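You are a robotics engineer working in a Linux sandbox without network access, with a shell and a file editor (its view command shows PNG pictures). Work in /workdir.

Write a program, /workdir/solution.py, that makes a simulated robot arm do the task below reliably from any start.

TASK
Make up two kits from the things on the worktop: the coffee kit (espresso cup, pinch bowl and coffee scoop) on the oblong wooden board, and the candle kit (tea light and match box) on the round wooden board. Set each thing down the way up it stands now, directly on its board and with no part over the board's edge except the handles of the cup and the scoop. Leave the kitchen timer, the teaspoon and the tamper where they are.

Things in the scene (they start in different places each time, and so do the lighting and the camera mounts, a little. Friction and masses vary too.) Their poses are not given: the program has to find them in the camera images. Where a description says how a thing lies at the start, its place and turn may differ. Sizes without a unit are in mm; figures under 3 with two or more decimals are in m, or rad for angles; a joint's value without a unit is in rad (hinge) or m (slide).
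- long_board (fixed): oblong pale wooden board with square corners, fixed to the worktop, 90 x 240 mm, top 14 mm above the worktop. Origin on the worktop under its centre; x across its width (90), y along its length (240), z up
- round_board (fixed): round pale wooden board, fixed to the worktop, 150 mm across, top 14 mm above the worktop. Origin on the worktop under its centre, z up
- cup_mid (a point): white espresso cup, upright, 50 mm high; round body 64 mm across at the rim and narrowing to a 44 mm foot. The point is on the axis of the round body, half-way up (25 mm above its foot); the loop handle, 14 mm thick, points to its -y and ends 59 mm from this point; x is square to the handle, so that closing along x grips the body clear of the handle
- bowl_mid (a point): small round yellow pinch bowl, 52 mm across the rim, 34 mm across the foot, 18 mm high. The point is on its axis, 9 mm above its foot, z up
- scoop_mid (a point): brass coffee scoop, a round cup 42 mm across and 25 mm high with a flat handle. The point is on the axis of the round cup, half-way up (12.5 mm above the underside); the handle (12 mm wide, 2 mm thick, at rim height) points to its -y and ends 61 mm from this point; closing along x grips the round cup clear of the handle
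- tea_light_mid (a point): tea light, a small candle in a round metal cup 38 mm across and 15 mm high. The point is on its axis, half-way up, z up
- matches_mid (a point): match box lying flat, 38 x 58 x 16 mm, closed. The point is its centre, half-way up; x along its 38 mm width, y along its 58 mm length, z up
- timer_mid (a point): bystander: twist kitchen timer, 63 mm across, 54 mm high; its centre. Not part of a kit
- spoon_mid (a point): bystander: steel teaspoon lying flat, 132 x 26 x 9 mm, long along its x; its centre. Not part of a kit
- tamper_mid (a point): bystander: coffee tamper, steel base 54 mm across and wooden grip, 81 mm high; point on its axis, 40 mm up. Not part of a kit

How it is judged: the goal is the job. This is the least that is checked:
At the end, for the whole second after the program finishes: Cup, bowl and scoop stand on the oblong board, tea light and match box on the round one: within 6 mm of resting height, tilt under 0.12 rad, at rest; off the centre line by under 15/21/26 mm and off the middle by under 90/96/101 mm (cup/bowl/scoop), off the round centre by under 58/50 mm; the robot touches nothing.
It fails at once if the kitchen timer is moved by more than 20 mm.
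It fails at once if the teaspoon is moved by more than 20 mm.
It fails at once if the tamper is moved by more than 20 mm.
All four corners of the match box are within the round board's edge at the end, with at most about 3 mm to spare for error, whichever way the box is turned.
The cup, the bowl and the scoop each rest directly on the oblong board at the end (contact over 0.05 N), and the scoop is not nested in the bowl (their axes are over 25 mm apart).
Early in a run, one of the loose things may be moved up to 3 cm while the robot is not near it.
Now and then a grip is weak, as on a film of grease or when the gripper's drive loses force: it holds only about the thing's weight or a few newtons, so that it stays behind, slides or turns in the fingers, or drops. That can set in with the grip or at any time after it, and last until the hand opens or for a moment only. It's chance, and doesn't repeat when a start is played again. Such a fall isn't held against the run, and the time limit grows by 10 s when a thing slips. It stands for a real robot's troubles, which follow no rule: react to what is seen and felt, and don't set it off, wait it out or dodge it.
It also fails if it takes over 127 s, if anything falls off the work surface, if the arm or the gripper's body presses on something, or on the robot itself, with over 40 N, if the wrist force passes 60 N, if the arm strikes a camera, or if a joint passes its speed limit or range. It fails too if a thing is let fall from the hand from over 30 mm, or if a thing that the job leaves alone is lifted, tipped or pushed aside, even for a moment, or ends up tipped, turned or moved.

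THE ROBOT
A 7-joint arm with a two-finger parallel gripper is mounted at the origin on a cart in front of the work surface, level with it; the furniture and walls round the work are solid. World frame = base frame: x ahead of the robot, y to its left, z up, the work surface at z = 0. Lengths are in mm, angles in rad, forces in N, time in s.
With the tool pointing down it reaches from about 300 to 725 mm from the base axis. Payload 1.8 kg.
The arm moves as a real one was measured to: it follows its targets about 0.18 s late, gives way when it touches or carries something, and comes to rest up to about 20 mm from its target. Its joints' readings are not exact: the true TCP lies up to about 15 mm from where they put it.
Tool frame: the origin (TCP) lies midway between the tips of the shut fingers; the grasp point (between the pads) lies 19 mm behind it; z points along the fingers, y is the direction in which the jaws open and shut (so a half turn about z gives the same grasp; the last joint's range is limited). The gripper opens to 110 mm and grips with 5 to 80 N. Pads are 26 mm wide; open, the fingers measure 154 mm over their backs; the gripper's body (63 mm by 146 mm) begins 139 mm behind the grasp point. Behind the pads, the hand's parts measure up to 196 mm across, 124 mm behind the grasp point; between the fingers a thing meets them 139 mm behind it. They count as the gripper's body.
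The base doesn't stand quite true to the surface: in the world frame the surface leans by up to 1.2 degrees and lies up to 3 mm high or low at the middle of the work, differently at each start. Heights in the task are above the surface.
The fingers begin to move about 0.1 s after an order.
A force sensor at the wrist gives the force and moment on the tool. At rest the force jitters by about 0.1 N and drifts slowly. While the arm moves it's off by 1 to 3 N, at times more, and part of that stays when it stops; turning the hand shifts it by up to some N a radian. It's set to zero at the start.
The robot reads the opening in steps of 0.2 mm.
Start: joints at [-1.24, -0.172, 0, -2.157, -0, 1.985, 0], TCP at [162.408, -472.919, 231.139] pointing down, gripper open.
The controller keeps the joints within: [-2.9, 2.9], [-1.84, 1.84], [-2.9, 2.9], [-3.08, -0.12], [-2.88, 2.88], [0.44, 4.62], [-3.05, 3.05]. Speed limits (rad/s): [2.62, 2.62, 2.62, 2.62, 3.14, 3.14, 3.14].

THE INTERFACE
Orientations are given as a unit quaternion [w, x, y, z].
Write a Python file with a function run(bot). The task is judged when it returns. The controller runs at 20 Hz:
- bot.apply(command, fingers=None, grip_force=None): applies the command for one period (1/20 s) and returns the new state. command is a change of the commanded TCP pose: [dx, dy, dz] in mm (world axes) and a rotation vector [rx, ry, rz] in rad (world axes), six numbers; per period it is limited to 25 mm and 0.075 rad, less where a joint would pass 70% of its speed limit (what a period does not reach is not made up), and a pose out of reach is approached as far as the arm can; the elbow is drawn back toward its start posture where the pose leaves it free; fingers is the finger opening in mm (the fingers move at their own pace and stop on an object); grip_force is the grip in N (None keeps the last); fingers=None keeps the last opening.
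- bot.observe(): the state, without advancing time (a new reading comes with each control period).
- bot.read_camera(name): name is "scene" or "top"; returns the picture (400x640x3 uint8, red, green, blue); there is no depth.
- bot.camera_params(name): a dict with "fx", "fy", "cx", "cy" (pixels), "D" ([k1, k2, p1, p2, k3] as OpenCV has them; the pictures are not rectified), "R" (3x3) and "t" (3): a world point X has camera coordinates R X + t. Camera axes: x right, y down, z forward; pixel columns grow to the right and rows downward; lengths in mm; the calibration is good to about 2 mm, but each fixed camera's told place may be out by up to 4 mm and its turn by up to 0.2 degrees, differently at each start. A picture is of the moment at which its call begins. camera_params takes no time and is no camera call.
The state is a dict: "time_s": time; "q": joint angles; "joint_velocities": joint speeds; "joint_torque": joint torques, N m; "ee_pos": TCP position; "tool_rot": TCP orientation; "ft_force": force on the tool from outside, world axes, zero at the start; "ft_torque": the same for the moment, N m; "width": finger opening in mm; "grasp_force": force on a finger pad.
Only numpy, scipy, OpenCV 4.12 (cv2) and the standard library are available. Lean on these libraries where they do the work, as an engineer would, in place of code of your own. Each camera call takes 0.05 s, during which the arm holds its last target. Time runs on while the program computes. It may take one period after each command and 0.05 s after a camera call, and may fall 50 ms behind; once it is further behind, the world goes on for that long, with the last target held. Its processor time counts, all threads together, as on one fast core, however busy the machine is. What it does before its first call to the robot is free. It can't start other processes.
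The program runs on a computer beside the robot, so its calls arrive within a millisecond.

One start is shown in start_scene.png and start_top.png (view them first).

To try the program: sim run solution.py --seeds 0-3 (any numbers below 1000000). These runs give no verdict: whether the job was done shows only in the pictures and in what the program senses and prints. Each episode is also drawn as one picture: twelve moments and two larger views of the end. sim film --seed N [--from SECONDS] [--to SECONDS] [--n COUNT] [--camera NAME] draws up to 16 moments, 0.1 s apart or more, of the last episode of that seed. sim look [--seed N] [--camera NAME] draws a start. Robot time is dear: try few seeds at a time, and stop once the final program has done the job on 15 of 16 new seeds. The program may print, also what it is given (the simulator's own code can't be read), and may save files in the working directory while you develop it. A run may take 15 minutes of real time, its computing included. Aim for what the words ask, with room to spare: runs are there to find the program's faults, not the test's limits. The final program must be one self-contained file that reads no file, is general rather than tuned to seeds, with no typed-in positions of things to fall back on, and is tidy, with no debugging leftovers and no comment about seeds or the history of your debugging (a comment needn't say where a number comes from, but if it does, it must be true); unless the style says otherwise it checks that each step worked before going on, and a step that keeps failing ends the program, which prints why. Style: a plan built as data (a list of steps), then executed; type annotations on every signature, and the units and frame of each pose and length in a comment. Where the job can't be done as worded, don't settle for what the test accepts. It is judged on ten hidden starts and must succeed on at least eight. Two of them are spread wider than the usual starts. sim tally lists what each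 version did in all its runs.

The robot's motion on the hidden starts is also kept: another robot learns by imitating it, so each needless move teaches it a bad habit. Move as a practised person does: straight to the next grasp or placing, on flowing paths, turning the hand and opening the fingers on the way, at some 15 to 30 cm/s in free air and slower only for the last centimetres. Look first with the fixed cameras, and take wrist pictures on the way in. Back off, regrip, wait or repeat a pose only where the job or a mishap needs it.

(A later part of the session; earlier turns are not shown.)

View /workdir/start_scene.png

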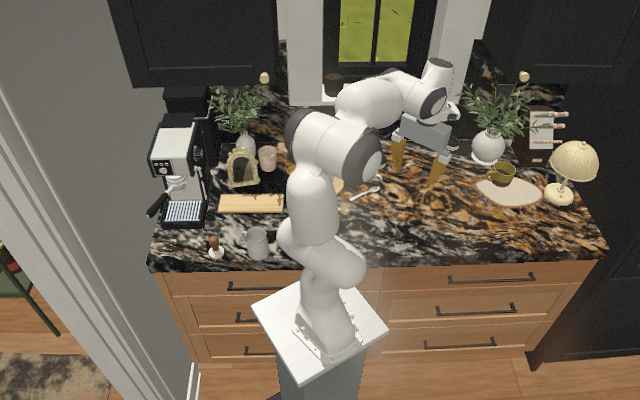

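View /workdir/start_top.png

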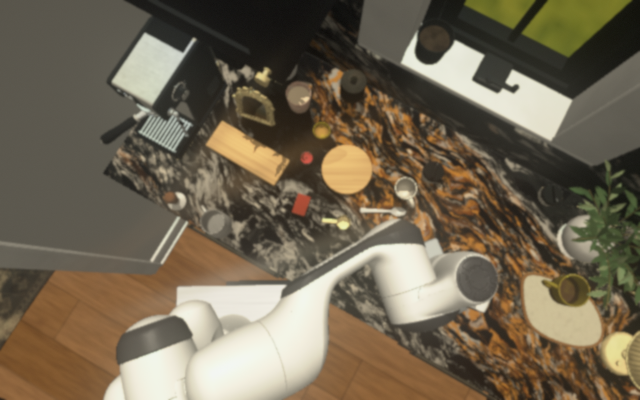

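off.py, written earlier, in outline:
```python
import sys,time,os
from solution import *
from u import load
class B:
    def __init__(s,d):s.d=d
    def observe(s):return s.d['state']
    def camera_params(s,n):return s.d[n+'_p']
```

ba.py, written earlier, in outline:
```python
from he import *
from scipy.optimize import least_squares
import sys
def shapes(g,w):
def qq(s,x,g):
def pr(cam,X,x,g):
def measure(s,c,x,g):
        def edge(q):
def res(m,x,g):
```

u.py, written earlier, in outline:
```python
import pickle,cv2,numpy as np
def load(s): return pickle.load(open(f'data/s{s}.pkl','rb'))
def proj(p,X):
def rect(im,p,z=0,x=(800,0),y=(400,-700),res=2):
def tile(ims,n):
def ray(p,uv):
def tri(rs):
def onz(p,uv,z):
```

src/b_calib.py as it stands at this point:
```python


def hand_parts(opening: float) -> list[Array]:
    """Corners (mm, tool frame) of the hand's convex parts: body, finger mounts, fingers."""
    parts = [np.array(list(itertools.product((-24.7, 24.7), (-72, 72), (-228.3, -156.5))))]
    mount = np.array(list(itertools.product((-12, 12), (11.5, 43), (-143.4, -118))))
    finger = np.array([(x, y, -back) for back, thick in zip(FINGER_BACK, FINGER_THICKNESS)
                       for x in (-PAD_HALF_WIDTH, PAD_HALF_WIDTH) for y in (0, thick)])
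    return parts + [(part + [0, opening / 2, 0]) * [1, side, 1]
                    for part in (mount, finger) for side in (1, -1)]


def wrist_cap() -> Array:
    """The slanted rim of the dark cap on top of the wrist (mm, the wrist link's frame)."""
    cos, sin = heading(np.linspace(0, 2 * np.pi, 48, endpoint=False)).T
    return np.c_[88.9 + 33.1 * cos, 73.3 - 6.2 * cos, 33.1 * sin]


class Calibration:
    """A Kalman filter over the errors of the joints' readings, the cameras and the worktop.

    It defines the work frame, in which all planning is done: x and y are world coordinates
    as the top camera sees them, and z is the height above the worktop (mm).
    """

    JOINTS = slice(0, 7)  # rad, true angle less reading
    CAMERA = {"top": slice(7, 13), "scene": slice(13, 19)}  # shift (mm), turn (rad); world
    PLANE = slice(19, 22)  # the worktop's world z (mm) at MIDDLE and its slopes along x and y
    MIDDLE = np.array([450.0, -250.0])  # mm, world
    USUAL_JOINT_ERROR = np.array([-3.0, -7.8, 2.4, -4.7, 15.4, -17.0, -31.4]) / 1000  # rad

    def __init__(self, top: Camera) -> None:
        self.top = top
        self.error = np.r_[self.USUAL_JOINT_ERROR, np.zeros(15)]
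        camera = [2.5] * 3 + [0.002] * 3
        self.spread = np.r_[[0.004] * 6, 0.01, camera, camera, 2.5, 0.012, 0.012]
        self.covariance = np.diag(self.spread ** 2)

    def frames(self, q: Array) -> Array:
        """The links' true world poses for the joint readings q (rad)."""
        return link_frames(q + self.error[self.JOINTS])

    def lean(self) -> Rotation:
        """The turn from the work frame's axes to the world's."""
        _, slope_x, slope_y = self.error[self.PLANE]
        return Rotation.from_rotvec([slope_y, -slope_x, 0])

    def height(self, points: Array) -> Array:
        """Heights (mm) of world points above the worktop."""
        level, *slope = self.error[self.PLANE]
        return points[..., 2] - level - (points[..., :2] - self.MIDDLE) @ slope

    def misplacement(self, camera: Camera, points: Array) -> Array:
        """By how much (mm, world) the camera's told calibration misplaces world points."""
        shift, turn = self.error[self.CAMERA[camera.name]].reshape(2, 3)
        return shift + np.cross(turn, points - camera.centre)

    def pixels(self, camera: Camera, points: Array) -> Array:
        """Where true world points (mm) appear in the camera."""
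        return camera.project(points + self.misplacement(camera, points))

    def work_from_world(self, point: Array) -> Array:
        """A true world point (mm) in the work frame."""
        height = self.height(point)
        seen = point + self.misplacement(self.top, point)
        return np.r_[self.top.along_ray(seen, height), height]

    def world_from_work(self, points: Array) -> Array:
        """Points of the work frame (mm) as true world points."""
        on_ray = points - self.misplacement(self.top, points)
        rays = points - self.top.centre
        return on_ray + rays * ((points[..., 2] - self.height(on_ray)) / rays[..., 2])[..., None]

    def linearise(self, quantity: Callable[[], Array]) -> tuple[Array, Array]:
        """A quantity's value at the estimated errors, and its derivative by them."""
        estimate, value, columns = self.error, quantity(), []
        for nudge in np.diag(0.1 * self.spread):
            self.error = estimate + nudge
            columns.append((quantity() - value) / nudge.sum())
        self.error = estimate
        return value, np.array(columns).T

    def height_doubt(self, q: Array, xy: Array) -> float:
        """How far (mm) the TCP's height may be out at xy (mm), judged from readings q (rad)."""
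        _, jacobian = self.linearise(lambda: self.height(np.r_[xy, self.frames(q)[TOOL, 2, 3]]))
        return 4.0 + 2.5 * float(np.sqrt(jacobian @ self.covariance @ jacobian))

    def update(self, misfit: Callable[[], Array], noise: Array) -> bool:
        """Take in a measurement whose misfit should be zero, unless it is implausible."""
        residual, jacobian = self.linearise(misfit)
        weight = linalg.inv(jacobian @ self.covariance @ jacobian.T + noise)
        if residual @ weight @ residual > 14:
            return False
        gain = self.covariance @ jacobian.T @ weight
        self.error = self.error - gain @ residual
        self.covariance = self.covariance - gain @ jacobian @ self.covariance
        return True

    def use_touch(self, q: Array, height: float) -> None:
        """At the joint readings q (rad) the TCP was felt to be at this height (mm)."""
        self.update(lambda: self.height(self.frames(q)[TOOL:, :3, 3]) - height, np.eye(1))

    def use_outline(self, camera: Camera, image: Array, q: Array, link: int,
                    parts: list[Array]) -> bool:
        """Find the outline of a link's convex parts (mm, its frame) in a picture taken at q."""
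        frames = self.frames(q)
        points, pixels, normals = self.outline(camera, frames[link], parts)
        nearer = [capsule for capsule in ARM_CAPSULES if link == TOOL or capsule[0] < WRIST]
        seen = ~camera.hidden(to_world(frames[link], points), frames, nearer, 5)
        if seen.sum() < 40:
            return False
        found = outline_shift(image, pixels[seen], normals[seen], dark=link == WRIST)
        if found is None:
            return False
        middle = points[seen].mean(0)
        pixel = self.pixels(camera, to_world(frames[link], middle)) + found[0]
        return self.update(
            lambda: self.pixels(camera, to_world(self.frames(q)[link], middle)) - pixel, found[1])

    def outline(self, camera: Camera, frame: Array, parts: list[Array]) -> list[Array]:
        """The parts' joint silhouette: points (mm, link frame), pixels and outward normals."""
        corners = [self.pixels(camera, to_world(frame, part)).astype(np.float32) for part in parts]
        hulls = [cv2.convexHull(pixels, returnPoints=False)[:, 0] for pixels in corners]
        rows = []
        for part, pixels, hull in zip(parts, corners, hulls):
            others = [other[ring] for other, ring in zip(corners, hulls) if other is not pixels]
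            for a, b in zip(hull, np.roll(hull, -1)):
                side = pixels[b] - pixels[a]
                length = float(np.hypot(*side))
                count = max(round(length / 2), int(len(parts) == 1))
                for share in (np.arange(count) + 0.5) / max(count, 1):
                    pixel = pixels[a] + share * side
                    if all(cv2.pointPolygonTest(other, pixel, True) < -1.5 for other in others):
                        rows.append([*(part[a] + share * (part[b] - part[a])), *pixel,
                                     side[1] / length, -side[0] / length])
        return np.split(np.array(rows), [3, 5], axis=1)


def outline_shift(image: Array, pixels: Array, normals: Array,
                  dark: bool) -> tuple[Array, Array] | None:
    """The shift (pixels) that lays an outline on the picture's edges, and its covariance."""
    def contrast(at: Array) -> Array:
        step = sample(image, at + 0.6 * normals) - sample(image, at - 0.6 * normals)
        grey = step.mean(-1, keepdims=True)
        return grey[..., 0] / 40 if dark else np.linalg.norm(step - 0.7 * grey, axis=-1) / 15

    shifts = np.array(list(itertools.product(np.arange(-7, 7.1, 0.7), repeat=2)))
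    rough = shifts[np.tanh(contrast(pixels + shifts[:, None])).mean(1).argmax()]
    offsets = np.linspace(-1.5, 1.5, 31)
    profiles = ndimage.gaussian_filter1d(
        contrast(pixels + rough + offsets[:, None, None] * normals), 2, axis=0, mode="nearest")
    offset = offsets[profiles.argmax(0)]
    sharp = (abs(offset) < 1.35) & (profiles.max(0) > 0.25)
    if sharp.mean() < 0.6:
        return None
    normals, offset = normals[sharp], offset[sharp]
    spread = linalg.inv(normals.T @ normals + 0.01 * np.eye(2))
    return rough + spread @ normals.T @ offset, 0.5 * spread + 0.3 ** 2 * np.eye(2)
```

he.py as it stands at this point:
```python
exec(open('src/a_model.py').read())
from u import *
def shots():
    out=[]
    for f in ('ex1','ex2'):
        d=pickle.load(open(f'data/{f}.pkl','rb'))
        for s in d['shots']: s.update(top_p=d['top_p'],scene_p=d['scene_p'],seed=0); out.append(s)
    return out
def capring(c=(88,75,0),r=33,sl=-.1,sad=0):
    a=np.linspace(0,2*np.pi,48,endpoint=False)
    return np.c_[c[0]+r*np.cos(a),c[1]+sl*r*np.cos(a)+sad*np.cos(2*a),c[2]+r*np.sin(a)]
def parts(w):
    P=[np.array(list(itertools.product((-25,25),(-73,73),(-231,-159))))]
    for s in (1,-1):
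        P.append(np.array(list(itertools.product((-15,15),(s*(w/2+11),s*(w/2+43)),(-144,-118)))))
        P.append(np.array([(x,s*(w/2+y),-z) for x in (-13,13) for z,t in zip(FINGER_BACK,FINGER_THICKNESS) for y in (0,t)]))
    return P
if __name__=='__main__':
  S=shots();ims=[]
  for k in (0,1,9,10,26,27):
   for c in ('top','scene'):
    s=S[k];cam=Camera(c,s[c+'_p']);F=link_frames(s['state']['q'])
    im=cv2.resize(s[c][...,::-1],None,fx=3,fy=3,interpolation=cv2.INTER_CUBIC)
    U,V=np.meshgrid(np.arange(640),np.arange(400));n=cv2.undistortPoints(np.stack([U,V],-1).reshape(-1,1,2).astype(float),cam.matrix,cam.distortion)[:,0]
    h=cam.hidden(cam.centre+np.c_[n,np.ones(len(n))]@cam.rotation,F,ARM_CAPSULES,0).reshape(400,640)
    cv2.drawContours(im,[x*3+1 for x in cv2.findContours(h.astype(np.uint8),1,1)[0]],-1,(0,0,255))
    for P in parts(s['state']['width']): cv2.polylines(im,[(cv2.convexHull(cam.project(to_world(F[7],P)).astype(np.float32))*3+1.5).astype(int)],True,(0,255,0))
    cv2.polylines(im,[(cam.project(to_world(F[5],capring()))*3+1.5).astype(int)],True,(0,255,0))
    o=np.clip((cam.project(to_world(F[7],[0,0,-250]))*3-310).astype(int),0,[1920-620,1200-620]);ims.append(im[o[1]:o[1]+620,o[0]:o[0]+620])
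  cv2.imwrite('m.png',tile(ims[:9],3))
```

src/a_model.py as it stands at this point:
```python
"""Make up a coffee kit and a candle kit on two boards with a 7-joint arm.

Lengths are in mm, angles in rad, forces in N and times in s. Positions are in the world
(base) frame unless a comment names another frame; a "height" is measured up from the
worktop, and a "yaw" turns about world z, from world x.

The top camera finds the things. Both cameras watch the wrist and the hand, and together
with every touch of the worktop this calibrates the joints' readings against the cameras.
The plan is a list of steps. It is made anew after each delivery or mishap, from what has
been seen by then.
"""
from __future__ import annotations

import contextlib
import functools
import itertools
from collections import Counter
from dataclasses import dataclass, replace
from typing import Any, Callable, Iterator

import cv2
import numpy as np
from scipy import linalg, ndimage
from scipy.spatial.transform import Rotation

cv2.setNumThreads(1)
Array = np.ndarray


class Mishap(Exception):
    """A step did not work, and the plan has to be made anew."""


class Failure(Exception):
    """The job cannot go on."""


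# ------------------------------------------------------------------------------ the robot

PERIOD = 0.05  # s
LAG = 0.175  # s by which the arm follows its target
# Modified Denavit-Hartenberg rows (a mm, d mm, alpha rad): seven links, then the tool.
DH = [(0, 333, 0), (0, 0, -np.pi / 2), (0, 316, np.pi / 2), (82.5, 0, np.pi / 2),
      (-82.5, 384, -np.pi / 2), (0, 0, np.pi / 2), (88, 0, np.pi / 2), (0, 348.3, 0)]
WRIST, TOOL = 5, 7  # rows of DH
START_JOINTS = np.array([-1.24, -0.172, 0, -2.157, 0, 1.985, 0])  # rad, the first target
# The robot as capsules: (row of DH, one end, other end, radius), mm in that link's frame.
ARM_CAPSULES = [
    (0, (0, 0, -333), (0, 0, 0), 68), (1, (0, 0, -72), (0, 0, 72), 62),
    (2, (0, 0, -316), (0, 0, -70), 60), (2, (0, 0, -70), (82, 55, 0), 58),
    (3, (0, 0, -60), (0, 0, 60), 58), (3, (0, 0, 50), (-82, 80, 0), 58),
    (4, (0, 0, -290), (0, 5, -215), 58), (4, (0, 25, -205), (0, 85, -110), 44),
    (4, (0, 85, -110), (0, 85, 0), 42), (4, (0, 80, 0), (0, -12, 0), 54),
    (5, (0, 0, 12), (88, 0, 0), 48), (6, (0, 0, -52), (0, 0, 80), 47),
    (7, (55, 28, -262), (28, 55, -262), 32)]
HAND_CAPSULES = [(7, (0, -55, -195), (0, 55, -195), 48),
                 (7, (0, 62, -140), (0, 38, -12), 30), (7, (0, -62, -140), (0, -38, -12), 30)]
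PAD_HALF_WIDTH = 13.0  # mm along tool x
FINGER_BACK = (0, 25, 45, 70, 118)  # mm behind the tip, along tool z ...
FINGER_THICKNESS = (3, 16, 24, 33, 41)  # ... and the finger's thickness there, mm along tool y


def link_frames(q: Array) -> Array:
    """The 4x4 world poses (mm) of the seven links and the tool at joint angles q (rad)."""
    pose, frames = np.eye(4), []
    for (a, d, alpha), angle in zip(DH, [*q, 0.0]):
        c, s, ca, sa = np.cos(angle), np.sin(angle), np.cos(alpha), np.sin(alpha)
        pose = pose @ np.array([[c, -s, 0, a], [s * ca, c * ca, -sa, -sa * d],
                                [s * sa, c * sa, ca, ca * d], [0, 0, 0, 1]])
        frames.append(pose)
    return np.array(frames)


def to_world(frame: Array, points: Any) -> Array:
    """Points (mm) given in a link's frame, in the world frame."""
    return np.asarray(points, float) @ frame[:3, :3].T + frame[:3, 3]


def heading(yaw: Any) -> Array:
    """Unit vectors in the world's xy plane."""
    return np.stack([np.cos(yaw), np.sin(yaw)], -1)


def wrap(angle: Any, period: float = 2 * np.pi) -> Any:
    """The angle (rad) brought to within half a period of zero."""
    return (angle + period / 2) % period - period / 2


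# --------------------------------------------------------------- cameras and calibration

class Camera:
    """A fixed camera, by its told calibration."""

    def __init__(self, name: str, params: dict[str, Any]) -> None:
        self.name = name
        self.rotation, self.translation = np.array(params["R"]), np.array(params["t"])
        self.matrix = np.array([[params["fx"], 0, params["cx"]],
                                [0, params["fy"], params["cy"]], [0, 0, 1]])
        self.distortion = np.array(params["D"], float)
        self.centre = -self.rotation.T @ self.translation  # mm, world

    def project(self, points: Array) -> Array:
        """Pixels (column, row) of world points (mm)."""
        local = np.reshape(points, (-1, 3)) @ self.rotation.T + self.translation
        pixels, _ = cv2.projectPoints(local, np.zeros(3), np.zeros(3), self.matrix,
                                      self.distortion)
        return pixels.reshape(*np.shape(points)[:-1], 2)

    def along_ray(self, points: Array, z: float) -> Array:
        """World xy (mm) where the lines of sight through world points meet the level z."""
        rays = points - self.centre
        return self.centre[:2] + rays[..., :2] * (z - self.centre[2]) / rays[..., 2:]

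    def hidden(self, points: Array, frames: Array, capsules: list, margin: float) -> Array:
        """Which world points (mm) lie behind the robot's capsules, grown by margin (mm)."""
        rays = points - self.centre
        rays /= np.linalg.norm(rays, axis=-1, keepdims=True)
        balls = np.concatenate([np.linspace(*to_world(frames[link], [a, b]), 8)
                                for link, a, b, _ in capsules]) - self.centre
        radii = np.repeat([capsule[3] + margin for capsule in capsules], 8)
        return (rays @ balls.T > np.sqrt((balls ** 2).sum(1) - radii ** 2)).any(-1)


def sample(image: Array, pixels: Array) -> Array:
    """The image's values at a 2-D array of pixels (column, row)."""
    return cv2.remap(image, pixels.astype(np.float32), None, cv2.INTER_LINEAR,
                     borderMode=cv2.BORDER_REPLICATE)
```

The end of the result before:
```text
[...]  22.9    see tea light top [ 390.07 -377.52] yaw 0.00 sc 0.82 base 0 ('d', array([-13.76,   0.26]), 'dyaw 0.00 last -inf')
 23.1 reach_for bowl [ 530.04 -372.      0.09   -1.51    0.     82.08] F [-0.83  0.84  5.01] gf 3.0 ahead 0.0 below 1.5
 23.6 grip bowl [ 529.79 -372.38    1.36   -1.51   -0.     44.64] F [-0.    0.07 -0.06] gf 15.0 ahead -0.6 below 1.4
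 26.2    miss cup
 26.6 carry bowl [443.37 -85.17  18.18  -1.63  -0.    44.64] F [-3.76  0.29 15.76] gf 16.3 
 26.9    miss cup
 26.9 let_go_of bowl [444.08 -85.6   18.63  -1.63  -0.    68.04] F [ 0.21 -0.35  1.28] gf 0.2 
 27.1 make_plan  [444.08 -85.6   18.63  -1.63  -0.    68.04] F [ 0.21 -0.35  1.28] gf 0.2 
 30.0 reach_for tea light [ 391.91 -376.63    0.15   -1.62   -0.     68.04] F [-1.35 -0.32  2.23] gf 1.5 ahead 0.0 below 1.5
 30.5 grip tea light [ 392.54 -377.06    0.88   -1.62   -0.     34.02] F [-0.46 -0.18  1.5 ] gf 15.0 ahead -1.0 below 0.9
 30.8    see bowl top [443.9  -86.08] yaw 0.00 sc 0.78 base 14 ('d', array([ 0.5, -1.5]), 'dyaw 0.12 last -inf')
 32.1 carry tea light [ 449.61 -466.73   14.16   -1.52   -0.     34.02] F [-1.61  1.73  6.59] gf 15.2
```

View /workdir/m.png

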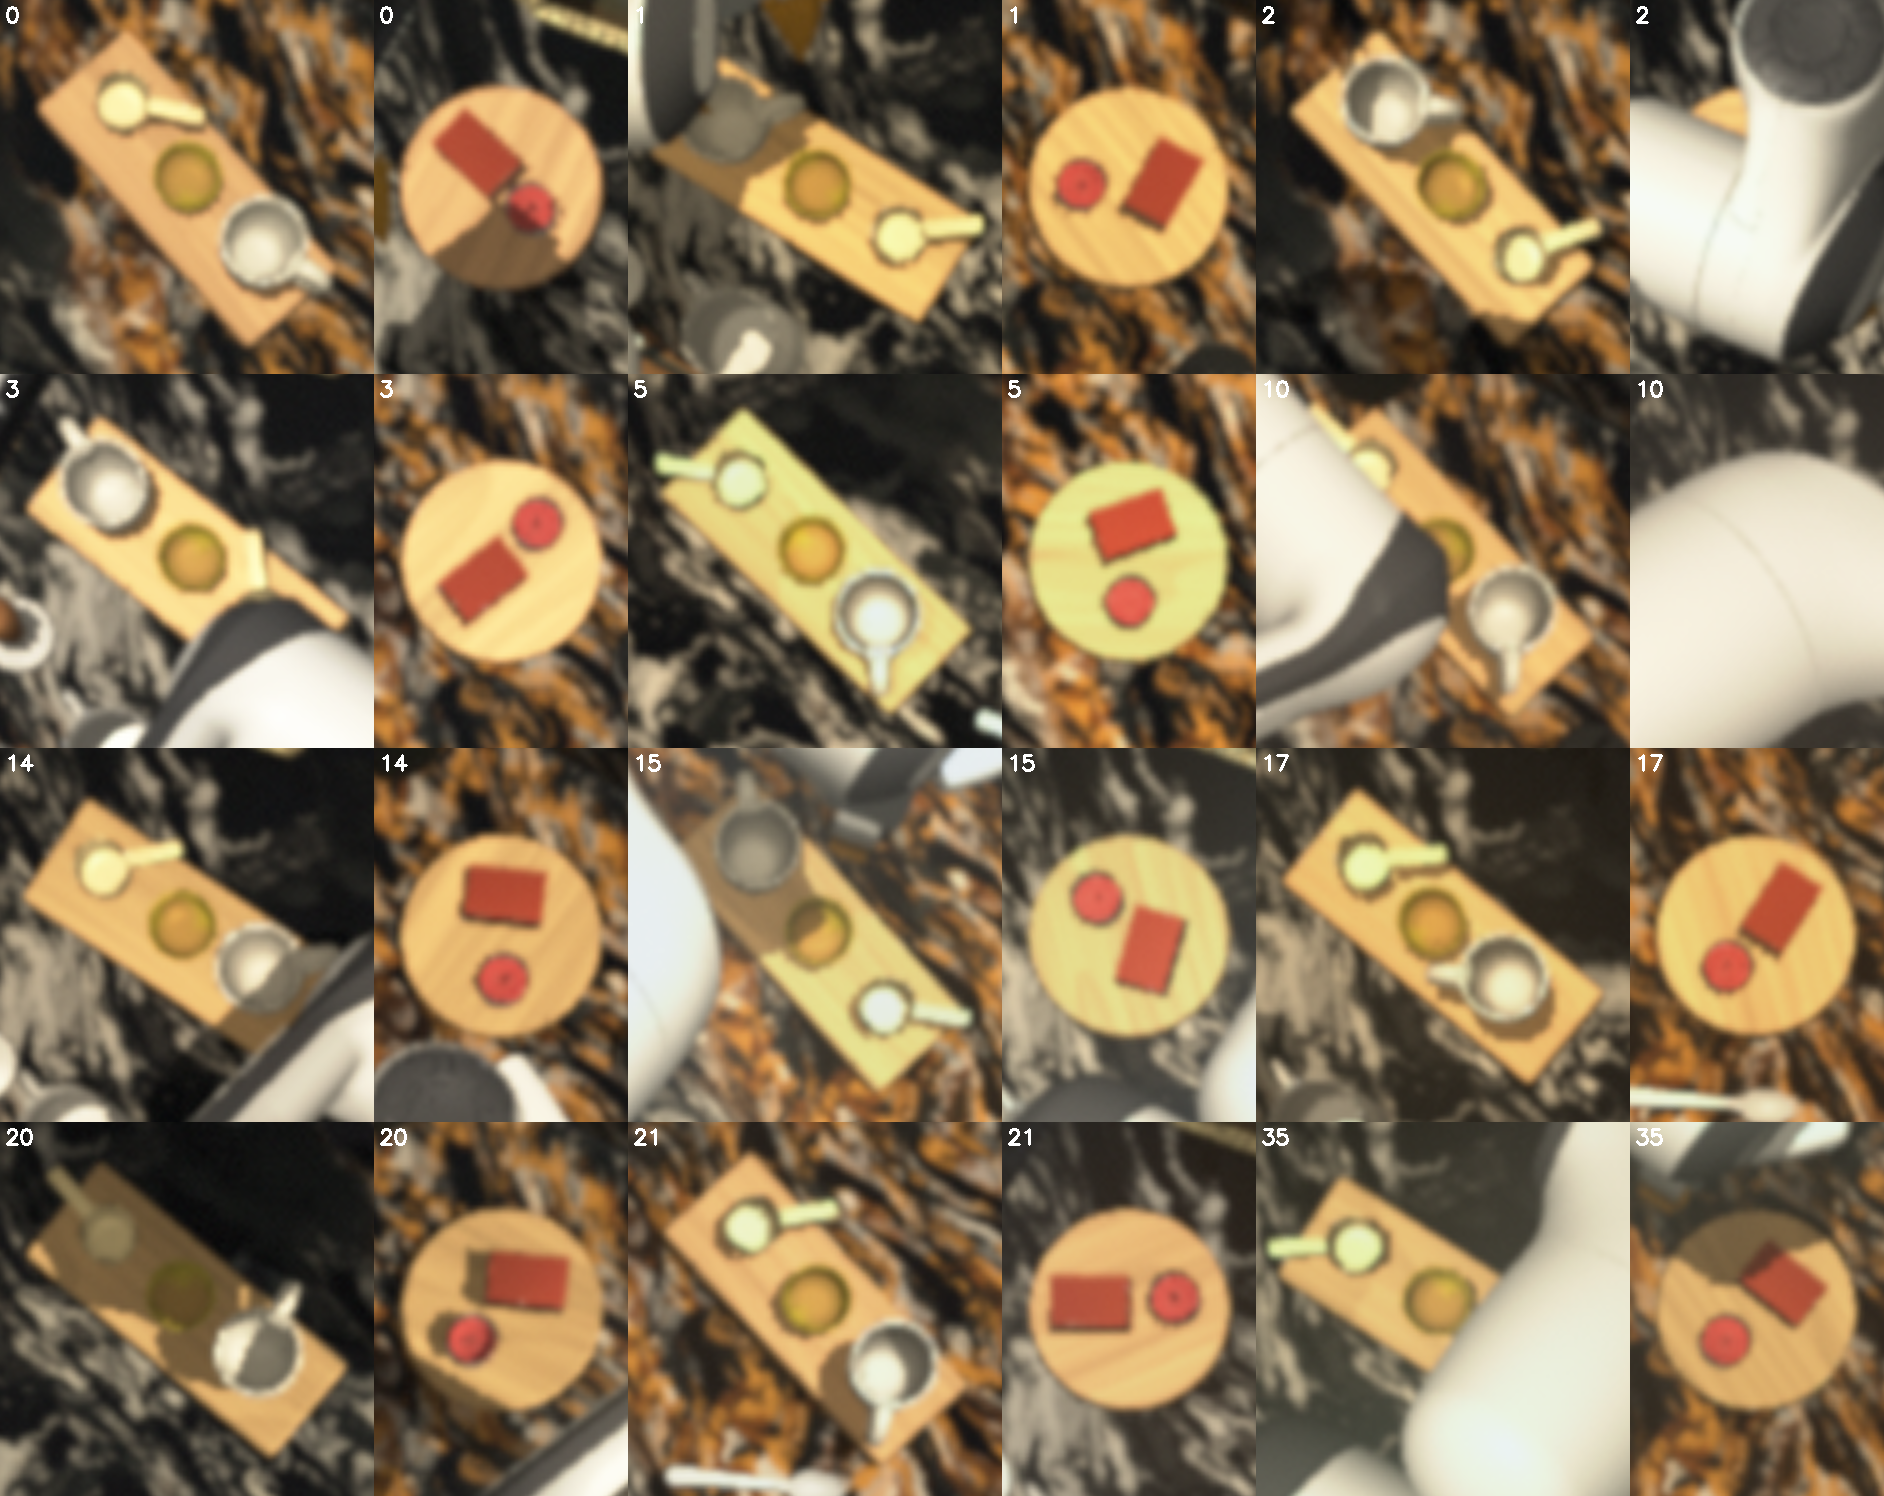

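```bash
cd /workdir; cat > an.py <<'E'
from off import *
import pickle,glob
def runs(): return {int(f[6:-4]):pickle.load(open(f,'rb')) for f in sorted(glob.glob('data/r*.pkl'))}
E
OMP_NUM_THREADS=1 python3 - <<'E'
from an import *
np.set_printoptions(precision=2)
R=runs()
for s in (10,0):
 for l in R[s]['log'][::6]:
    st=l[0]
    if abs(l[3][4])>.3:
        F,c=posture(l[3][None]);G=link_frames(st['q']);print(s,'%.1f'%st['time_s'],st['q'],'dot %.2f strain %.1f'%(F[0,4,:3,2]@F[0,7,:3,2],c[0]),abs(to_world(F[0,4],(0,85,-110))-to_world(G[4],(0,85,-110))).round())
# cap residual in motion, with the final calibration
rows=[]
for s,d in R.items():
    cam=Camera('top',d['top_p']);cal=Calibration(cam);cal.error=d['log'][-1][5]
    for n,st,im,sp,h in d['pics']:
        if n!='top':continue
        o=[];cal.update=lambda m,N:o.append(m())
        cal.use_outline(cam,cv2.imdecode(im,1).astype(np.float32),st['q'],WRIST,[wrist_cap()])
        f=lambda q:cam.project(to_world(link_frames(q)[5],(88,73,0)))
        if o: rows.append([s,st['time_s'],*o[0],*(f(st['q']+st['joint_velocities']*.01)-f(st['q']))*100])
A=np.array(rows);v=np.hypot(A[:,4],A[:,5]);k=np.linalg.lstsq(A[:,4:].reshape(-1,1),A[:,2:4].ravel())[0];print('latency',k*1000,A[v<10,2:4].std(0),A[v>50,2:4].std(0),(A[v>50,2:4]-k*A[v>50,4:]).std(0),len(A))
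print(A[A[:,1]<.01][:,[0,2,3]].T)
for s,d in R.items():
    cal=Calibration(Camera('top',d['top_p']));o=[];qm=np.array([-.5,.2,0,-2.3,0,2.5,0])
    for i in (0,100,200,-1): cal.error=d['log'][i][5];o.append(cal.work_from_world(cal.frames(qm)[7][:3,3]))
    print(s,*(o[:3]-o[3]).round(1),(cal.error[:7]*1000).round(0))
E
```

```text
10 28.4 [-0.59 -0.01  0.02 -2.3  -0.06  2.59  0.11] dot 0.90 strain 1.3 [21. 30. 18.]
10 28.7 [-0.61 -0.11  0.17 -2.52 -0.39  2.77  0.77] dot 0.93 strain 6.2 [22. 12. 26.]
10 29.0 [-0.72 -0.12  0.34 -2.56 -0.79  2.77  1.38] dot 0.86 strain 0.0 [ 0. 20. 24.]
10 29.4 [-0.7  -0.    0.47 -2.53 -1.13  2.62  1.92] dot 0.86 strain 0.0 [ 9. 10. 22.]
10 29.7 [-0.64  0.13  0.43 -2.48 -1.3   2.59  2.13] dot 0.87 strain 0.0 [ 2. 16. 18.]
10 30.0 [-0.58  0.19  0.36 -2.47 -1.39  2.59  2.23] dot 0.87 strain 0.0 [ 1. 23. 11.]
10 30.3 [-0.53  0.19  0.32 -2.47 -1.39  2.59  2.24] dot 0.87 strain 0.0 [ 1. 20. 10.]
10 30.6 [-0.5   0.19  0.28 -2.47 -1.38  2.59  2.24] dot 0.87 strain 0.0 [ 0. 20.  9.]
10 31.4 [-0.46  0.19  0.24 -2.47 -1.37  2.6   2.24] dot 0.87 strain 0.0 [ 0. 20.  8.]
10 31.7 [-0.44  0.15  0.22 -2.48 -1.33  2.62  2.18] dot 0.88 strain 0.1 [ 5. 14.  6.]
10 32.0 [-0.46  0.1   0.12 -2.49 -1.44  2.8   2.  ] dot 0.97 strain 18.6 [ 2.  3. 23.]
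10 32.4 [-0.57  0.18  0.03 -2.37 -1.79  3.09  1.87] dot 0.96 strain 16.8 [ 77. 107.  15.]
10 32.7 [-0.72  0.42 -0.02 -2.05 -1.99  3.48  1.62] dot 0.97 strain 21.6 [139. 129.  84.]
10 33.0 [-0.68  0.66 -0.14 -1.68 -2.15  3.81  1.54] dot 0.88 strain 0.0 [132. 121. 117.]
10 33.4 [-0.68  0.96 -0.21 -1.2  -2.24  4.13  1.53] dot 0.78 strain 0.0 [107. 142. 137.]
10 33.7 [-0.67  1.11 -0.3  -0.89 -2.2   4.25  1.53] dot 0.78 strain 0.0 [ 91. 166. 125.]
10 34.0 [-0.64  1.2  -0.37 -0.79 -2.13  4.3   1.53] dot 0.79 strain 0.0 [ 81. 162. 143.]
10 34.4 [-0.61  1.3  -0.57 -0.64 -1.97  4.39  1.58] dot 0.78 strain 0.0 [ 76. 169. 156.]
10 34.8 [-0.6   1.31 -0.58 -0.63 -1.95  4.4   1.58] dot 0.78 strain 0.0 [ 70. 168. 164.]
10 35.1 [-0.59  1.25 -0.61 -0.64 -1.95  4.44  1.62] dot 0.76 strain 0.0 [ 57. 184. 166.]
10 35.4 [-0.46  1.05 -0.66 -0.87 -2.02  4.44  1.61] dot 0.77 strain 0.0 [ 26. 210. 118.]
10 36.3 [-0.35  0.88 -0.69 -1.28 -2.11  4.36  1.5 ] dot 0.82 strain 0.0 [ 46. 197. 105.]
10 36.6 [-0.28  0.82 -0.71 -1.41 -2.15  4.28  1.49] dot 0.81 strain 0.0 [ 37. 203. 105.]
0 15.1 [-0.78  0.43  0.11 -1.79  0.29  2.05  0.97] dot 0.41 strain 0.0 [18.  2. 10.]
0 15.3 [-0.79  0.55  0.17 -1.69  0.34  1.94  0.85] dot 0.28 strain 0.0 [23.  8. 12.]
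0 15.7 [-0.79  0.65  0.21 -1.6   0.35  1.86  0.78] dot 0.25 strain 0.0 [19. 11. 14.]
0 15.9 [-0.79  0.69  0.21 -1.59  0.35  1.89  0.77] dot 0.27 strain 0.0 [16. 11.  7.]
0 16.2 [-0.78  0.7   0.21 -1.59  0.35  1.89  0.77] dot 0.27 strain 0.0 [15. 10.  4.]
0 16.6 [-0.78  0.7   0.21 -1.59  0.34  1.89  0.77] dot 0.27 strain 0.0 [15. 11.  3.]
0 16.9 [-0.78  0.7   0.21 -1.59  0.34  1.89  0.77] dot 0.27 strain 0.0 [15. 11.  3.]
0 17.2 [-0.78  0.69  0.2  -1.59  0.34  1.89  0.77] dot 0.25 strain 0.0 [12.  7.  9.]
0 17.6 [-0.8   0.7   0.17 -1.51  0.38  1.85  0.85] dot 0.24 strain 0.0 [ 7. 14.  1.]
0 17.9 [-0.84  0.77  0.15 -1.39  0.45  1.88  0.98] dot 0.28 strain 0.0 [11.  3.  9.]
0 18.2 [-0.85  0.81  0.15 -1.35  0.46  1.91  1.02] dot 0.30 strain 0.0 [12.  5.  5.]
0 18.6 [-0.86  0.82  0.15 -1.35  0.46  1.92  1.02] dot 0.30 strain 0.0 [13.  6.  5.]
0 18.9 [-0.86  0.83  0.16 -1.35  0.46  1.92  1.02] dot 0.30 strain 0.0 [12.  8.  2.]
0 19.4 [-0.86  0.83  0.17 -1.34  0.44  1.92  1.03] dot 0.30 strain 0.0 [10.  6.  0.]
0 19.7 [-0.86  0.82  0.17 -1.34  0.44  1.91  1.04] dot 0.27 strain 0.0 [ 8.  7. 11.]
0 20.0 [-0.87  0.76  0.18 -1.34  0.43  1.86  1.07] dot 0.23 strain 0.0 [ 6. 10. 16.]
0 20.4 [-0.86  0.58  0.18 -1.51  0.4   1.89  1.1 ] dot 0.33 strain 0.0 [ 1. 25.  4.]
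latency [1.42] [0.16 0.15] [0.37 0.26] [0.34 0.24] 741
[[ 0.    1.   10.   14.   15.   17.    2.   20.   21.    3.   35.    5.  ]
 [-0.16 -0.05 -0.16  0.   -0.25 -0.09 -0.12 -0.13 -0.31 -0.09 -0.3   0.01]
 [ 0.01 -0.07  0.17 -0.11  0.06 -0.1  -0.03 -0.05 -0.03  0.05 -0.   -0.02]]
0 [ 1.  -1.5  4.8] [-0.  -1.1  0.2] [-0.9 -0.4  0.1] [ -5.   1.   3.  -5.  16. -16. -31.]
1 [ 3.1 -1.4  3.5] [ 1.  -2.   2.5] [-0.4 -0.2  0.3] [ -1.   1.   1.  -4.  16. -12. -32.]
10 [ 0.7 -0.6  4.9] [-2.  -0.2  0.2] [-0.4 -0.7 -0. ] [ -3.   2.   2.  -2.  15. -11. -33.]
14 [ 1.6 -1.8  4.7] [ 0.8 -1.6  4.4] [ 0.7 -1.1  2.7] [ -0.   1.   2.  -3.  16. -12. -31.]
15 [ 4.2 -3.7  0.9] [ 1.9 -2.8 -0.6] [ 0.7 -1.6 -0.9] [ -2.   1.   3.  -4.  19. -14. -32.]
17 [ 3.5 -2.6  6.6] [-0.1 -1.2  0.5] [ 0.9 -1.3 -0. ] [ -1.   1.   1.  -4.  16. -14. -32.]
2 [-0.1 -1.3  2.5] [-1.1 -0.5  0.6] [ 0.5 -0.8  0.1] [ -1.   1.   2.  -4.  17. -15. -32.]
20 [ 4.4 -2.4  4.9] [ 4.4 -2.4  4.9] [-0.6 -0.5  5.3] [ -1.   1.   1.  -2.  16. -14. -31.]
21 [-0.8 -2.   3.9] [-1.4 -0.4 -0.6] [ 0.4 -0.7  0. ] [ -1.   1.   1.  -2.  15. -18. -31.]
3 [ 3.8 -1.3  5.4] [-0.1 -0.4 -0.2] [ 0.3 -0.4  0.1] [ -0.  -0.   1.  -4.  16. -12. -31.]
35 [ 5.7 -4.8  5.1] [ 5.7 -4.8  5.1] [ 1.  -1.6  2.7] [ -1.   1.   2.  -2.  16. -14. -32.]
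5 [ 3.1 -0.6  3.4] [ 1.4 -1.4  2.2] [ 0.2 -0.4  1.3] [ -3.   1.   2.  -5.  17. -17. -31.]
```

```bash
cd /workdir; cat > ba2.py <<'E'
import ba
from ba import *
import glob
np.set_printoptions(suppress=True,linewidth=200,precision=2)
G=dict(cx=88.9,cy=73.3,rx=33.1,rz=33.1,sl=-6.2,sad=0,bx=24.7,by=72,bz0=228.3,bz1=156.5,mx=12,t0=3,t1=16,t2=24,t3=33,t4=41,q1=-2,q2=1,q3=2,q4=-3.5,q5=16,q6=-14,q7=-31)
for k,v in G.items(): g0[names.index(k)]=v
for k,v in dict(cx=1.5,cz=1,sad=.01,tip=.01,f0=.01,fx=.01,su=.01,sv=.01,tu=.01,tv=.01,sf=.01,tf=.01,k2=1e-4,k4=1e-4,k6=1e-4,**{}).items(): gs[names.index(k)]=v
for k,v in eval(sys.argv[1]).items(): gs[names.index(k)]=v
xs=np.r_[[.003]*7,[2.3]*3,[.002]*3,[2.3]*3,[.002]*3,1.8,.012,.012];nx=22
S=[];T=[]
for f in sorted(glob.glob('data/r*.pkl')):
    k=int(f[6:-4]);d=pickle.load(open(f,'rb'))
    for i,(n,st,im,sp,h) in enumerate(d['pics']):
        if abs(st['joint_velocities'][[1,3]]).max()<.04: S.append({'seed':k,'state':st,n:cv2.imdecode(im,1),n+'_p':d[n+'_p']})
    t=np.array([l[0]['time_s'] for l in d['log']])
    for n,a,t0,t1 in d['ev']:
        l=d['log'][abs(t-t1).argmin()]
        if n=='reach_for' and a[0] in('bowl','tea light','match box') and l[0]['grasp_force']>.7 and l[3][2]<9: T.append((k,l[0]))
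seeds=sorted({s['seed'] for s in S});X={k:np.zeros(nx) for k in seeds};g=g0.copy();ng=len(g)
def tres(st,x,g):
    F=link_frames(qq({'state':st},x,g))[7];P=to_world(F,list(itertools.product((-13,13),(-st['width']/2,st['width']/2),(0,))))
    return np.array([(P[:,2]-x[19]-(P[:,:2]-[450,-250])@x[20:]).min()])
for it in range(3):
    M=[m for s in S for c in ('top','scene') if c in s for m in measure(s,c,X[s['seed']],g)]
    n=ng+nx*len(seeds);H=np.eye(n);b=-np.r_[(g-g0)/gs,np.concatenate([X[k]/xs for k in seeds])];st={}
    for m in M+T:
        k=m[0]['seed'] if len(m)==3 else m[0];x=X[k];f=(lambda x,g:res(m,x,g)) if len(m)==3 else (lambda x,g:tres(m[1],x,g));r=f(x,g)
        J=np.array([(f(x,g+gs*e*.1)-r)*10 for e in np.eye(ng)]+[(f(x+xs*e*.1,g)-r)*10 for e in np.eye(nx)]).T
        if len(m)==3:
            N=m[2][:,6:8];sh=np.linalg.lstsq(N,r,rcond=None)[0];e=r-N@sh
            W=np.linalg.inv(np.diag(.5**2*(1+(e/.4)**2))+(.15**2+(it>0)*.1*sh@sh*(sh@sh))*N@N.T);st.setdefault((m[1].name,bool(m[2][0,0]),m[0]['state']['time_s']<.2),[]).append(sh)
        else: W=np.eye(1)/.5**2;st.setdefault('touch',[]).append(r)
        ix=np.r_[np.arange(ng),ng+nx*seeds.index(k)+np.arange(nx)];H[np.ix_(ix,ix)]+=J.T@W@J;b[ix]-=J.T@W@r
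    d=np.linalg.solve(H,b);g+=d[:ng]*gs
    for i,k in enumerate(seeds): X[k]+=d[ng+nx*i:ng+nx*i+nx]*xs
A=np.array(list(X.values()))
print(sys.argv[1],{n:round(float(v),2) for n,v in zip(names,g)},'\n',A.mean(0)/xs,'\n',A.std(0)/xs,*['\n%s %d %s %s'%(k,len(v),np.mean(v,0),np.std(v,0)) for k,v in st.items()])
E
export OMP_NUM_THREADS=1; python3 ba2.py "{}" & python3 ba2.py "dict(su=.5,sv=.5,tu=.5,tv=.5,sf=3,tf=3)" & python3 ba2.py "dict(k2=.2,k4=.2,k6=1)" & wait
```

```text
dict(k2=.2,k4=.2,k6=1) {'cx': 87.37, 'cy': 72.29, 'cz': 0.02, 'rx': 33.33, 'rz': 32.92, 'sl': -7.05, 'sad': 0.01, 'bx': 23.83, 'by': 72.25, 'bz0': 229.7, 'bz1': 156.71, 'mx': 13.71, 'my0': 11.0, 'my1': 42.19, 'mz0': 142.22, 'mz1': 118.0, 'fx': 13.0, 'f0': -0.0, 't0': 3.33, 't1': 16.63, 't2': 24.0, 't3': 34.67, 't4': 41.06, 'tip': 0.0, 'su': -0.0, 'sv': -0.0, 'tu': -0.0, 'tv': -0.0, 'sf': -0.0, 'tf': -0.0, 'q1': 0.15, 'q2': -0.59, 'q3': 0.06, 'q4': -2.27, 'q5': 16.17, 'q6': -14.11, 'q7': -40.35, 'k2': 0.15, 'k4': -0.09, 'k6': -0.2} 
 [ 0.01 -0.01 -0.    0.01  0.    0.   -0.01  0.52  0.38  0.29 -0.06  0.66  0.18 -0.01  0.16 -0.41  0.16 -0.56 -0.25  0.13 -0.13  0.45] 
 [0.39 0.24 0.17 0.34 0.19 0.6  0.26 0.58 0.73 0.73 0.77 0.47 0.4  0.64 0.6  0.61 0.85 0.47 0.74 0.62 0.66 0.67] 
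('top', False, True) 12 [-0.05 -0.01] [0.05 0.07] 
('scene', False, True) 12 [-0.08  0.01] [0.11 0.14] 
('scene', True, True) 12 [ 0.04 -0.23] [0.13 0.3 ] 
('top', False, False) 275 [-0.01 -0.01] [0.13 0.15] 
('scene', True, False) 34 [-0.    0.05] [0.09 0.21] 
('top', True, False) 11 [0.08 0.02] [0.23 0.14] 
('scene', False, False) 13 [-0.21  0.45] [1.47 1.4 ] 
touch 38 [-0.02] [0.2]
dict(su=.5,sv=.5,tu=.5,tv=.5,sf=3,tf=3) {'cx': 87.43, 'cy': 72.48, 'cz': 0.02, 'rx': 33.35, 'rz': 32.94, 'sl': -7.07, 'sad': 0.01, 'bx': 23.83, 'by': 72.31, 'bz0': 229.67, 'bz1': 157.06, 'mx': 13.7, 'my0': 11.0, 'my1': 42.29, 'mz0': 142.68, 'mz1': 118.0, 'fx': 13.0, 'f0': -0.0, 't0': 3.36, 't1': 16.8, 't2': 24.0, 't3': 34.64, 't4': 41.06, 'tip': 0.0, 'su': -0.17, 'sv': 0.09, 'tu': -0.47, 'tv': -0.18, 'sf': -1.33, 'tf': -2.66, 'q1': -1.13, 'q2': 4.63, 'q3': 1.39, 'q4': 1.25, 'q5': 16.51, 'q6': -13.75, 'q7': -39.89, 'k2': 0.0, 'k4': -0.0, 'k6': -0.0} 
 [ 0.   -0.   -0.    0.01  0.    0.   -0.01  0.38  0.32  0.72 -0.3   1.    0.09 -0.08  0.08 -0.02  0.05 -0.17 -0.2   0.46  0.19  0.22] 
 [0.35 0.28 0.18 0.35 0.22 0.58 0.26 0.62 0.72 0.74 0.81 0.44 0.41 0.59 0.62 0.72 0.78 0.44 0.74 0.58 0.71 0.7 ] 
('top', False, True) 12 [-0.    0.02] [0.05 0.07] 
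('scene', False, True) 12 [-0.09  0.09] [0.07 0.21] 
('scene', True, True) 12 [ 0.01 -0.06] [0.18 0.37] 
('top', False, False) 275 [-0.01 -0.02] [0.13 0.14] 
('scene', True, False) 34 [0.   0.01] [0.09 0.19] 
('top', True, False) 10 [0.16 0.03] [0.24 0.06] 
('scene', False, False) 11 [-0.25  0.5 ] [1.58 1.47] 
touch 38 [0.01] [0.16]
{} {'cx': 87.36, 'cy': 72.21, 'cz': -0.08, 'rx': 33.33, 'rz': 32.93, 'sl': -7.02, 'sad': 0.01, 'bx': 23.82, 'by': 72.28, 'bz0': 229.33, 'bz1': 156.84, 'mx': 13.67, 'my0': 11.0, 'my1': 42.29, 'mz0': 142.47, 'mz1': 118.0, 'fx': 13.0, 'f0': -0.0, 't0': 3.33, 't1': 16.8, 't2': 24.0, 't3': 34.71, 't4': 41.09, 'tip': 0.0, 'su': -0.0, 'sv': -0.0, 'tu': -0.0, 'tv': -0.0, 'sf': -0.0, 'tf': -0.0, 'q1': -0.44, 'q2': 5.71, 'q3': 0.58, 'q4': 0.77, 'q5': 16.49, 'q6': -13.15, 'q7': -40.07, 'k2': 0.0, 'k4': 0.0, 'k6': -0.0} 
 [ 0.    0.02 -0.    0.01  0.    0.   -0.01  0.48  0.59  0.21 -0.16  0.72  0.04  0.25  0.01 -0.26  0.11 -0.31 -0.14  0.11  0.15  0.27] 
 [0.38 0.28 0.16 0.33 0.19 0.52 0.27 0.61 0.75 0.74 0.8  0.44 0.4  0.58 0.61 0.68 0.81 0.44 0.75 0.6  0.67 0.68] 
('top', False, True) 12 [-0.02 -0.01] [0.05 0.07] 
('scene', False, True) 12 [-0.06  0.08] [0.08 0.23] 
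('scene', True, True) 12 [ 0.01 -0.03] [0.18 0.3 ] 
('top', False, False) 275 [-0.01 -0.02] [0.12 0.15] 
('scene', True, False) 34 [0.   0.04] [0.09 0.19] 
('top', True, False) 11 [0.09 0.01] [0.22 0.1 ] 
('scene', False, False) 12 [-0.36  0.21] [1.37 1.2 ] 
touch 38 [-0.01] [0.16]
```

```bash
cd /workdir; python3 - <<'E'
def sub(t,a,b):
    assert a in t,a
    return t.replace(a,b)
t=open('src/b_calib.py').read()
t=sub(t,"[-3.0, -7.8, 2.4, -4.7, 15.4, -17.0, -31.4]","[-0.4, 5.5, 0.6, 0.7, 16.5, -13.2, -40.0]")
t=sub(t,"[0.004] * 6","[0.0025] * 6")
t=sub(t,"88.9 + 33.1 * cos, 73.3 - 6.2 * cos","87.4 + 33.1 * cos, 72.2 - 7.0 * cos")
t=sub(t,"(-24.7, 24.7), (-72, 72), (-228.3, -156.5)","(-24, 24), (-72.3, 72.3), (-229.3, -156.8)")
t=sub(t,"(-12, 12), (11.5, 43), (-143.4, -118)","(-13.7, 13.7), (11, 42.3), (-142.5, -118)")
t=sub(t,"residual > 14:","residual > 20:")
open('src/b_calib.py','w').write(t)
t=open('src/a_model.py').read()
t=sub(t,"(3, 16, 24, 33, 41)","(3, 16.5, 25, 34.5, 41)")
open('src/a_model.py','w').write(t)
E
cat > vs.py <<'E'
from an import *
from u import tile
from multiprocessing import Pool
def one(f):
    s=int(f[6:-4]);d=pickle.load(open(f,'rb'));out=[]
    cam=Camera('top',d['top_p']);cal=Calibration(cam);Bd={b:Spot(**d['spots'][b]) for b in KITS}
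    done={a[0]:t1 for n,a,t0,t1 in d['ev'] if n=='let_go_of'};first={a[0]:t0 for n,a,t0,t1 in d['ev'][::-1] if n=='grip'}
    pre={}
    for n,st,im,sp,h in d['pics']:
        if h and h not in pre: pre[h]=sp[h]
    for n,st,im,sp,h in d['pics']:
        if n!='top':continue
        t=st['time_s'];v=View(cam,cv2.imdecode(im,1).astype(np.float32),cal,cal.frames(st['q']),t)
        for name in BOARD_OF:
            if t>done.get(name,999): ref=Spot(**d['spots'][name]);k='board'
            elif name in pre and t<first[name] and (t>13 or name in sp and np.linalg.norm(sp[name]['xy']-pre[name]['xy'])<4): ref=Spot(**pre[name]);k='table'
            else: continue
            if not v.shows(name,ref.xy,ref.yaw):continue
            reg=v.visible.copy()
            for o,x in sp.items():
                if o!=name and o in BOARD_OF: reg&=~patch_around(x['xy'],SHAPES[o].width/2+3)
            f=v.find(name,reg&patch_around(ref.xy,50),Bd,2)+[v.fit(name,v.paint(name),ref.xy,ref.base)];b=max(f,key=lambda x:x.score)
            fp=[x for x in v.find(name,reg&~patch_around(ref.xy,45),Bd,3) if v.shows(name,x.xy,x.yaw)][:1] if len(out)%5==0 and h is None else []
            def crop(b):
                im=np.clip(v.colour,0,255).astype(np.uint8)[...,::-1];c=(b.xy-VIEW_CORNER)/CELL
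                im=cv2.resize(cv2.getRectSubPix(np.ascontiguousarray(im),(80,80),(c[1],c[0])),None,fx=3,fy=3,interpolation=cv2.INTER_CUBIC)
                P=cam.along_ray(v.outline_points(name,np.array([[*b.xy,b.yaw]]),b.base)[0],VIEW_HEIGHT)
                for p in ((P-b.xy)/CELL+40)*3: cv2.circle(im,(int(p[1]),int(p[0])),1,(0,255,0))
                im=im[::-1,::-1].copy();cv2.putText(im,'%d %.1f %s %.2f'%(s,t,name[:4],b.score),(2,14),0,.5,(255,255,0));return im
            dy=abs(wrap(b.yaw-ref.yaw,2*np.pi if SHAPES[name].handle_end else np.pi))*(name not in('bowl','tea light'))
            out.append((name,k,s,b.score,np.linalg.norm(b.xy-ref.xy),dy,crop(b),[(x.score,crop(x)) for x in fp]))
    return out
if __name__=='__main__':
  O=sum(Pool(4).map(one,sorted(glob.glob('data/r*.pkl'))),[]);bad=[];seen=Counter()
  for n in BOARD_OF:
    for k in ('table','board'):
        A=np.array([o[3:6] for o in O if o[:2]==(n,k)]);print('%-10s'%n,k,len(A),'score',(np.percentile(A[:,0],[0,5,20,50])*100).round(),'err',np.percentile(A[:,1],[50,95,100]),'yaw bad',(A[:,2]>.25).sum())
    F=sorted([x for o in O if o[0]==n for x in o[7]],key=lambda x:-x[0]);print('   false',[round(x[0],2) for x in F[:8]],len(F));bad+=[x[1] for x in F[:3] if x[0]>.5]
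  bad.append(0*O[0][6])
  for o in O:
    if (o[3]<.48 or o[4]>4.5 or o[5]>.25) and seen[o[:3]]<1: bad.append(o[6]);seen[o[:3]]+=1
  cv2.imwrite('m.png',tile(bad[:48],8))
E
OMP_NUM_THREADS=1 python3 vs.py
```

View /workdir/m.png

```text
cup        table 134 score [41. 62. 70. 73.] err [0.  1.  3.2] yaw bad 0
cup        board 137 score [43. 50. 69. 73.] err [0.  3.1 4. ] yaw bad 0
   false [0.55, 0.53, 0.52, 0.52, 0.52, 0.52, 0.51, 0.51] 31
bowl       table 145 score [50. 61. 69. 71.] err [0.  0.9 2.1] yaw bad 0
bowl       board 177 score [27. 59. 76. 82.] err [0.  0.5 1.6] yaw bad 0
   false [0.17, 0.17, 0.16, 0.16, 0.16, 0.16, 0.16, 0.16] 34
scoop      table 158 score [79. 80. 94. 94.] err [0.  0.5 2.1] yaw bad 0
scoop      board 133 score [58. 60. 65. 72.] err [ 0.   7.4 42.8] yaw bad 3
   false [0.62, 0.61, 0.61, 0.61, 0.61, 0.6, 0.6, 0.6] 39
tea light  table 151 score [78. 80. 84. 88.] err [0.  0.7 1.4] yaw bad 0
tea light  board 265 score [72. 79. 86. 92.] err [0.  0.8 1.1] yaw bad 0
   false [0.16, 0.16, 0.16, 0.15, 0.15, 0.15, 0.15, 0.15] 43
match box  table 236 score [61. 69. 72. 82.] err [0.  1.  1.6] yaw bad 0
match box  board 133 score [76. 82. 85. 86.] err [0.  0.  1.4] yaw bad 0
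   false [0.13, 0.09, 0.09, 0.09, 0.09, 0.09, 0.09, 0.09] 27
```

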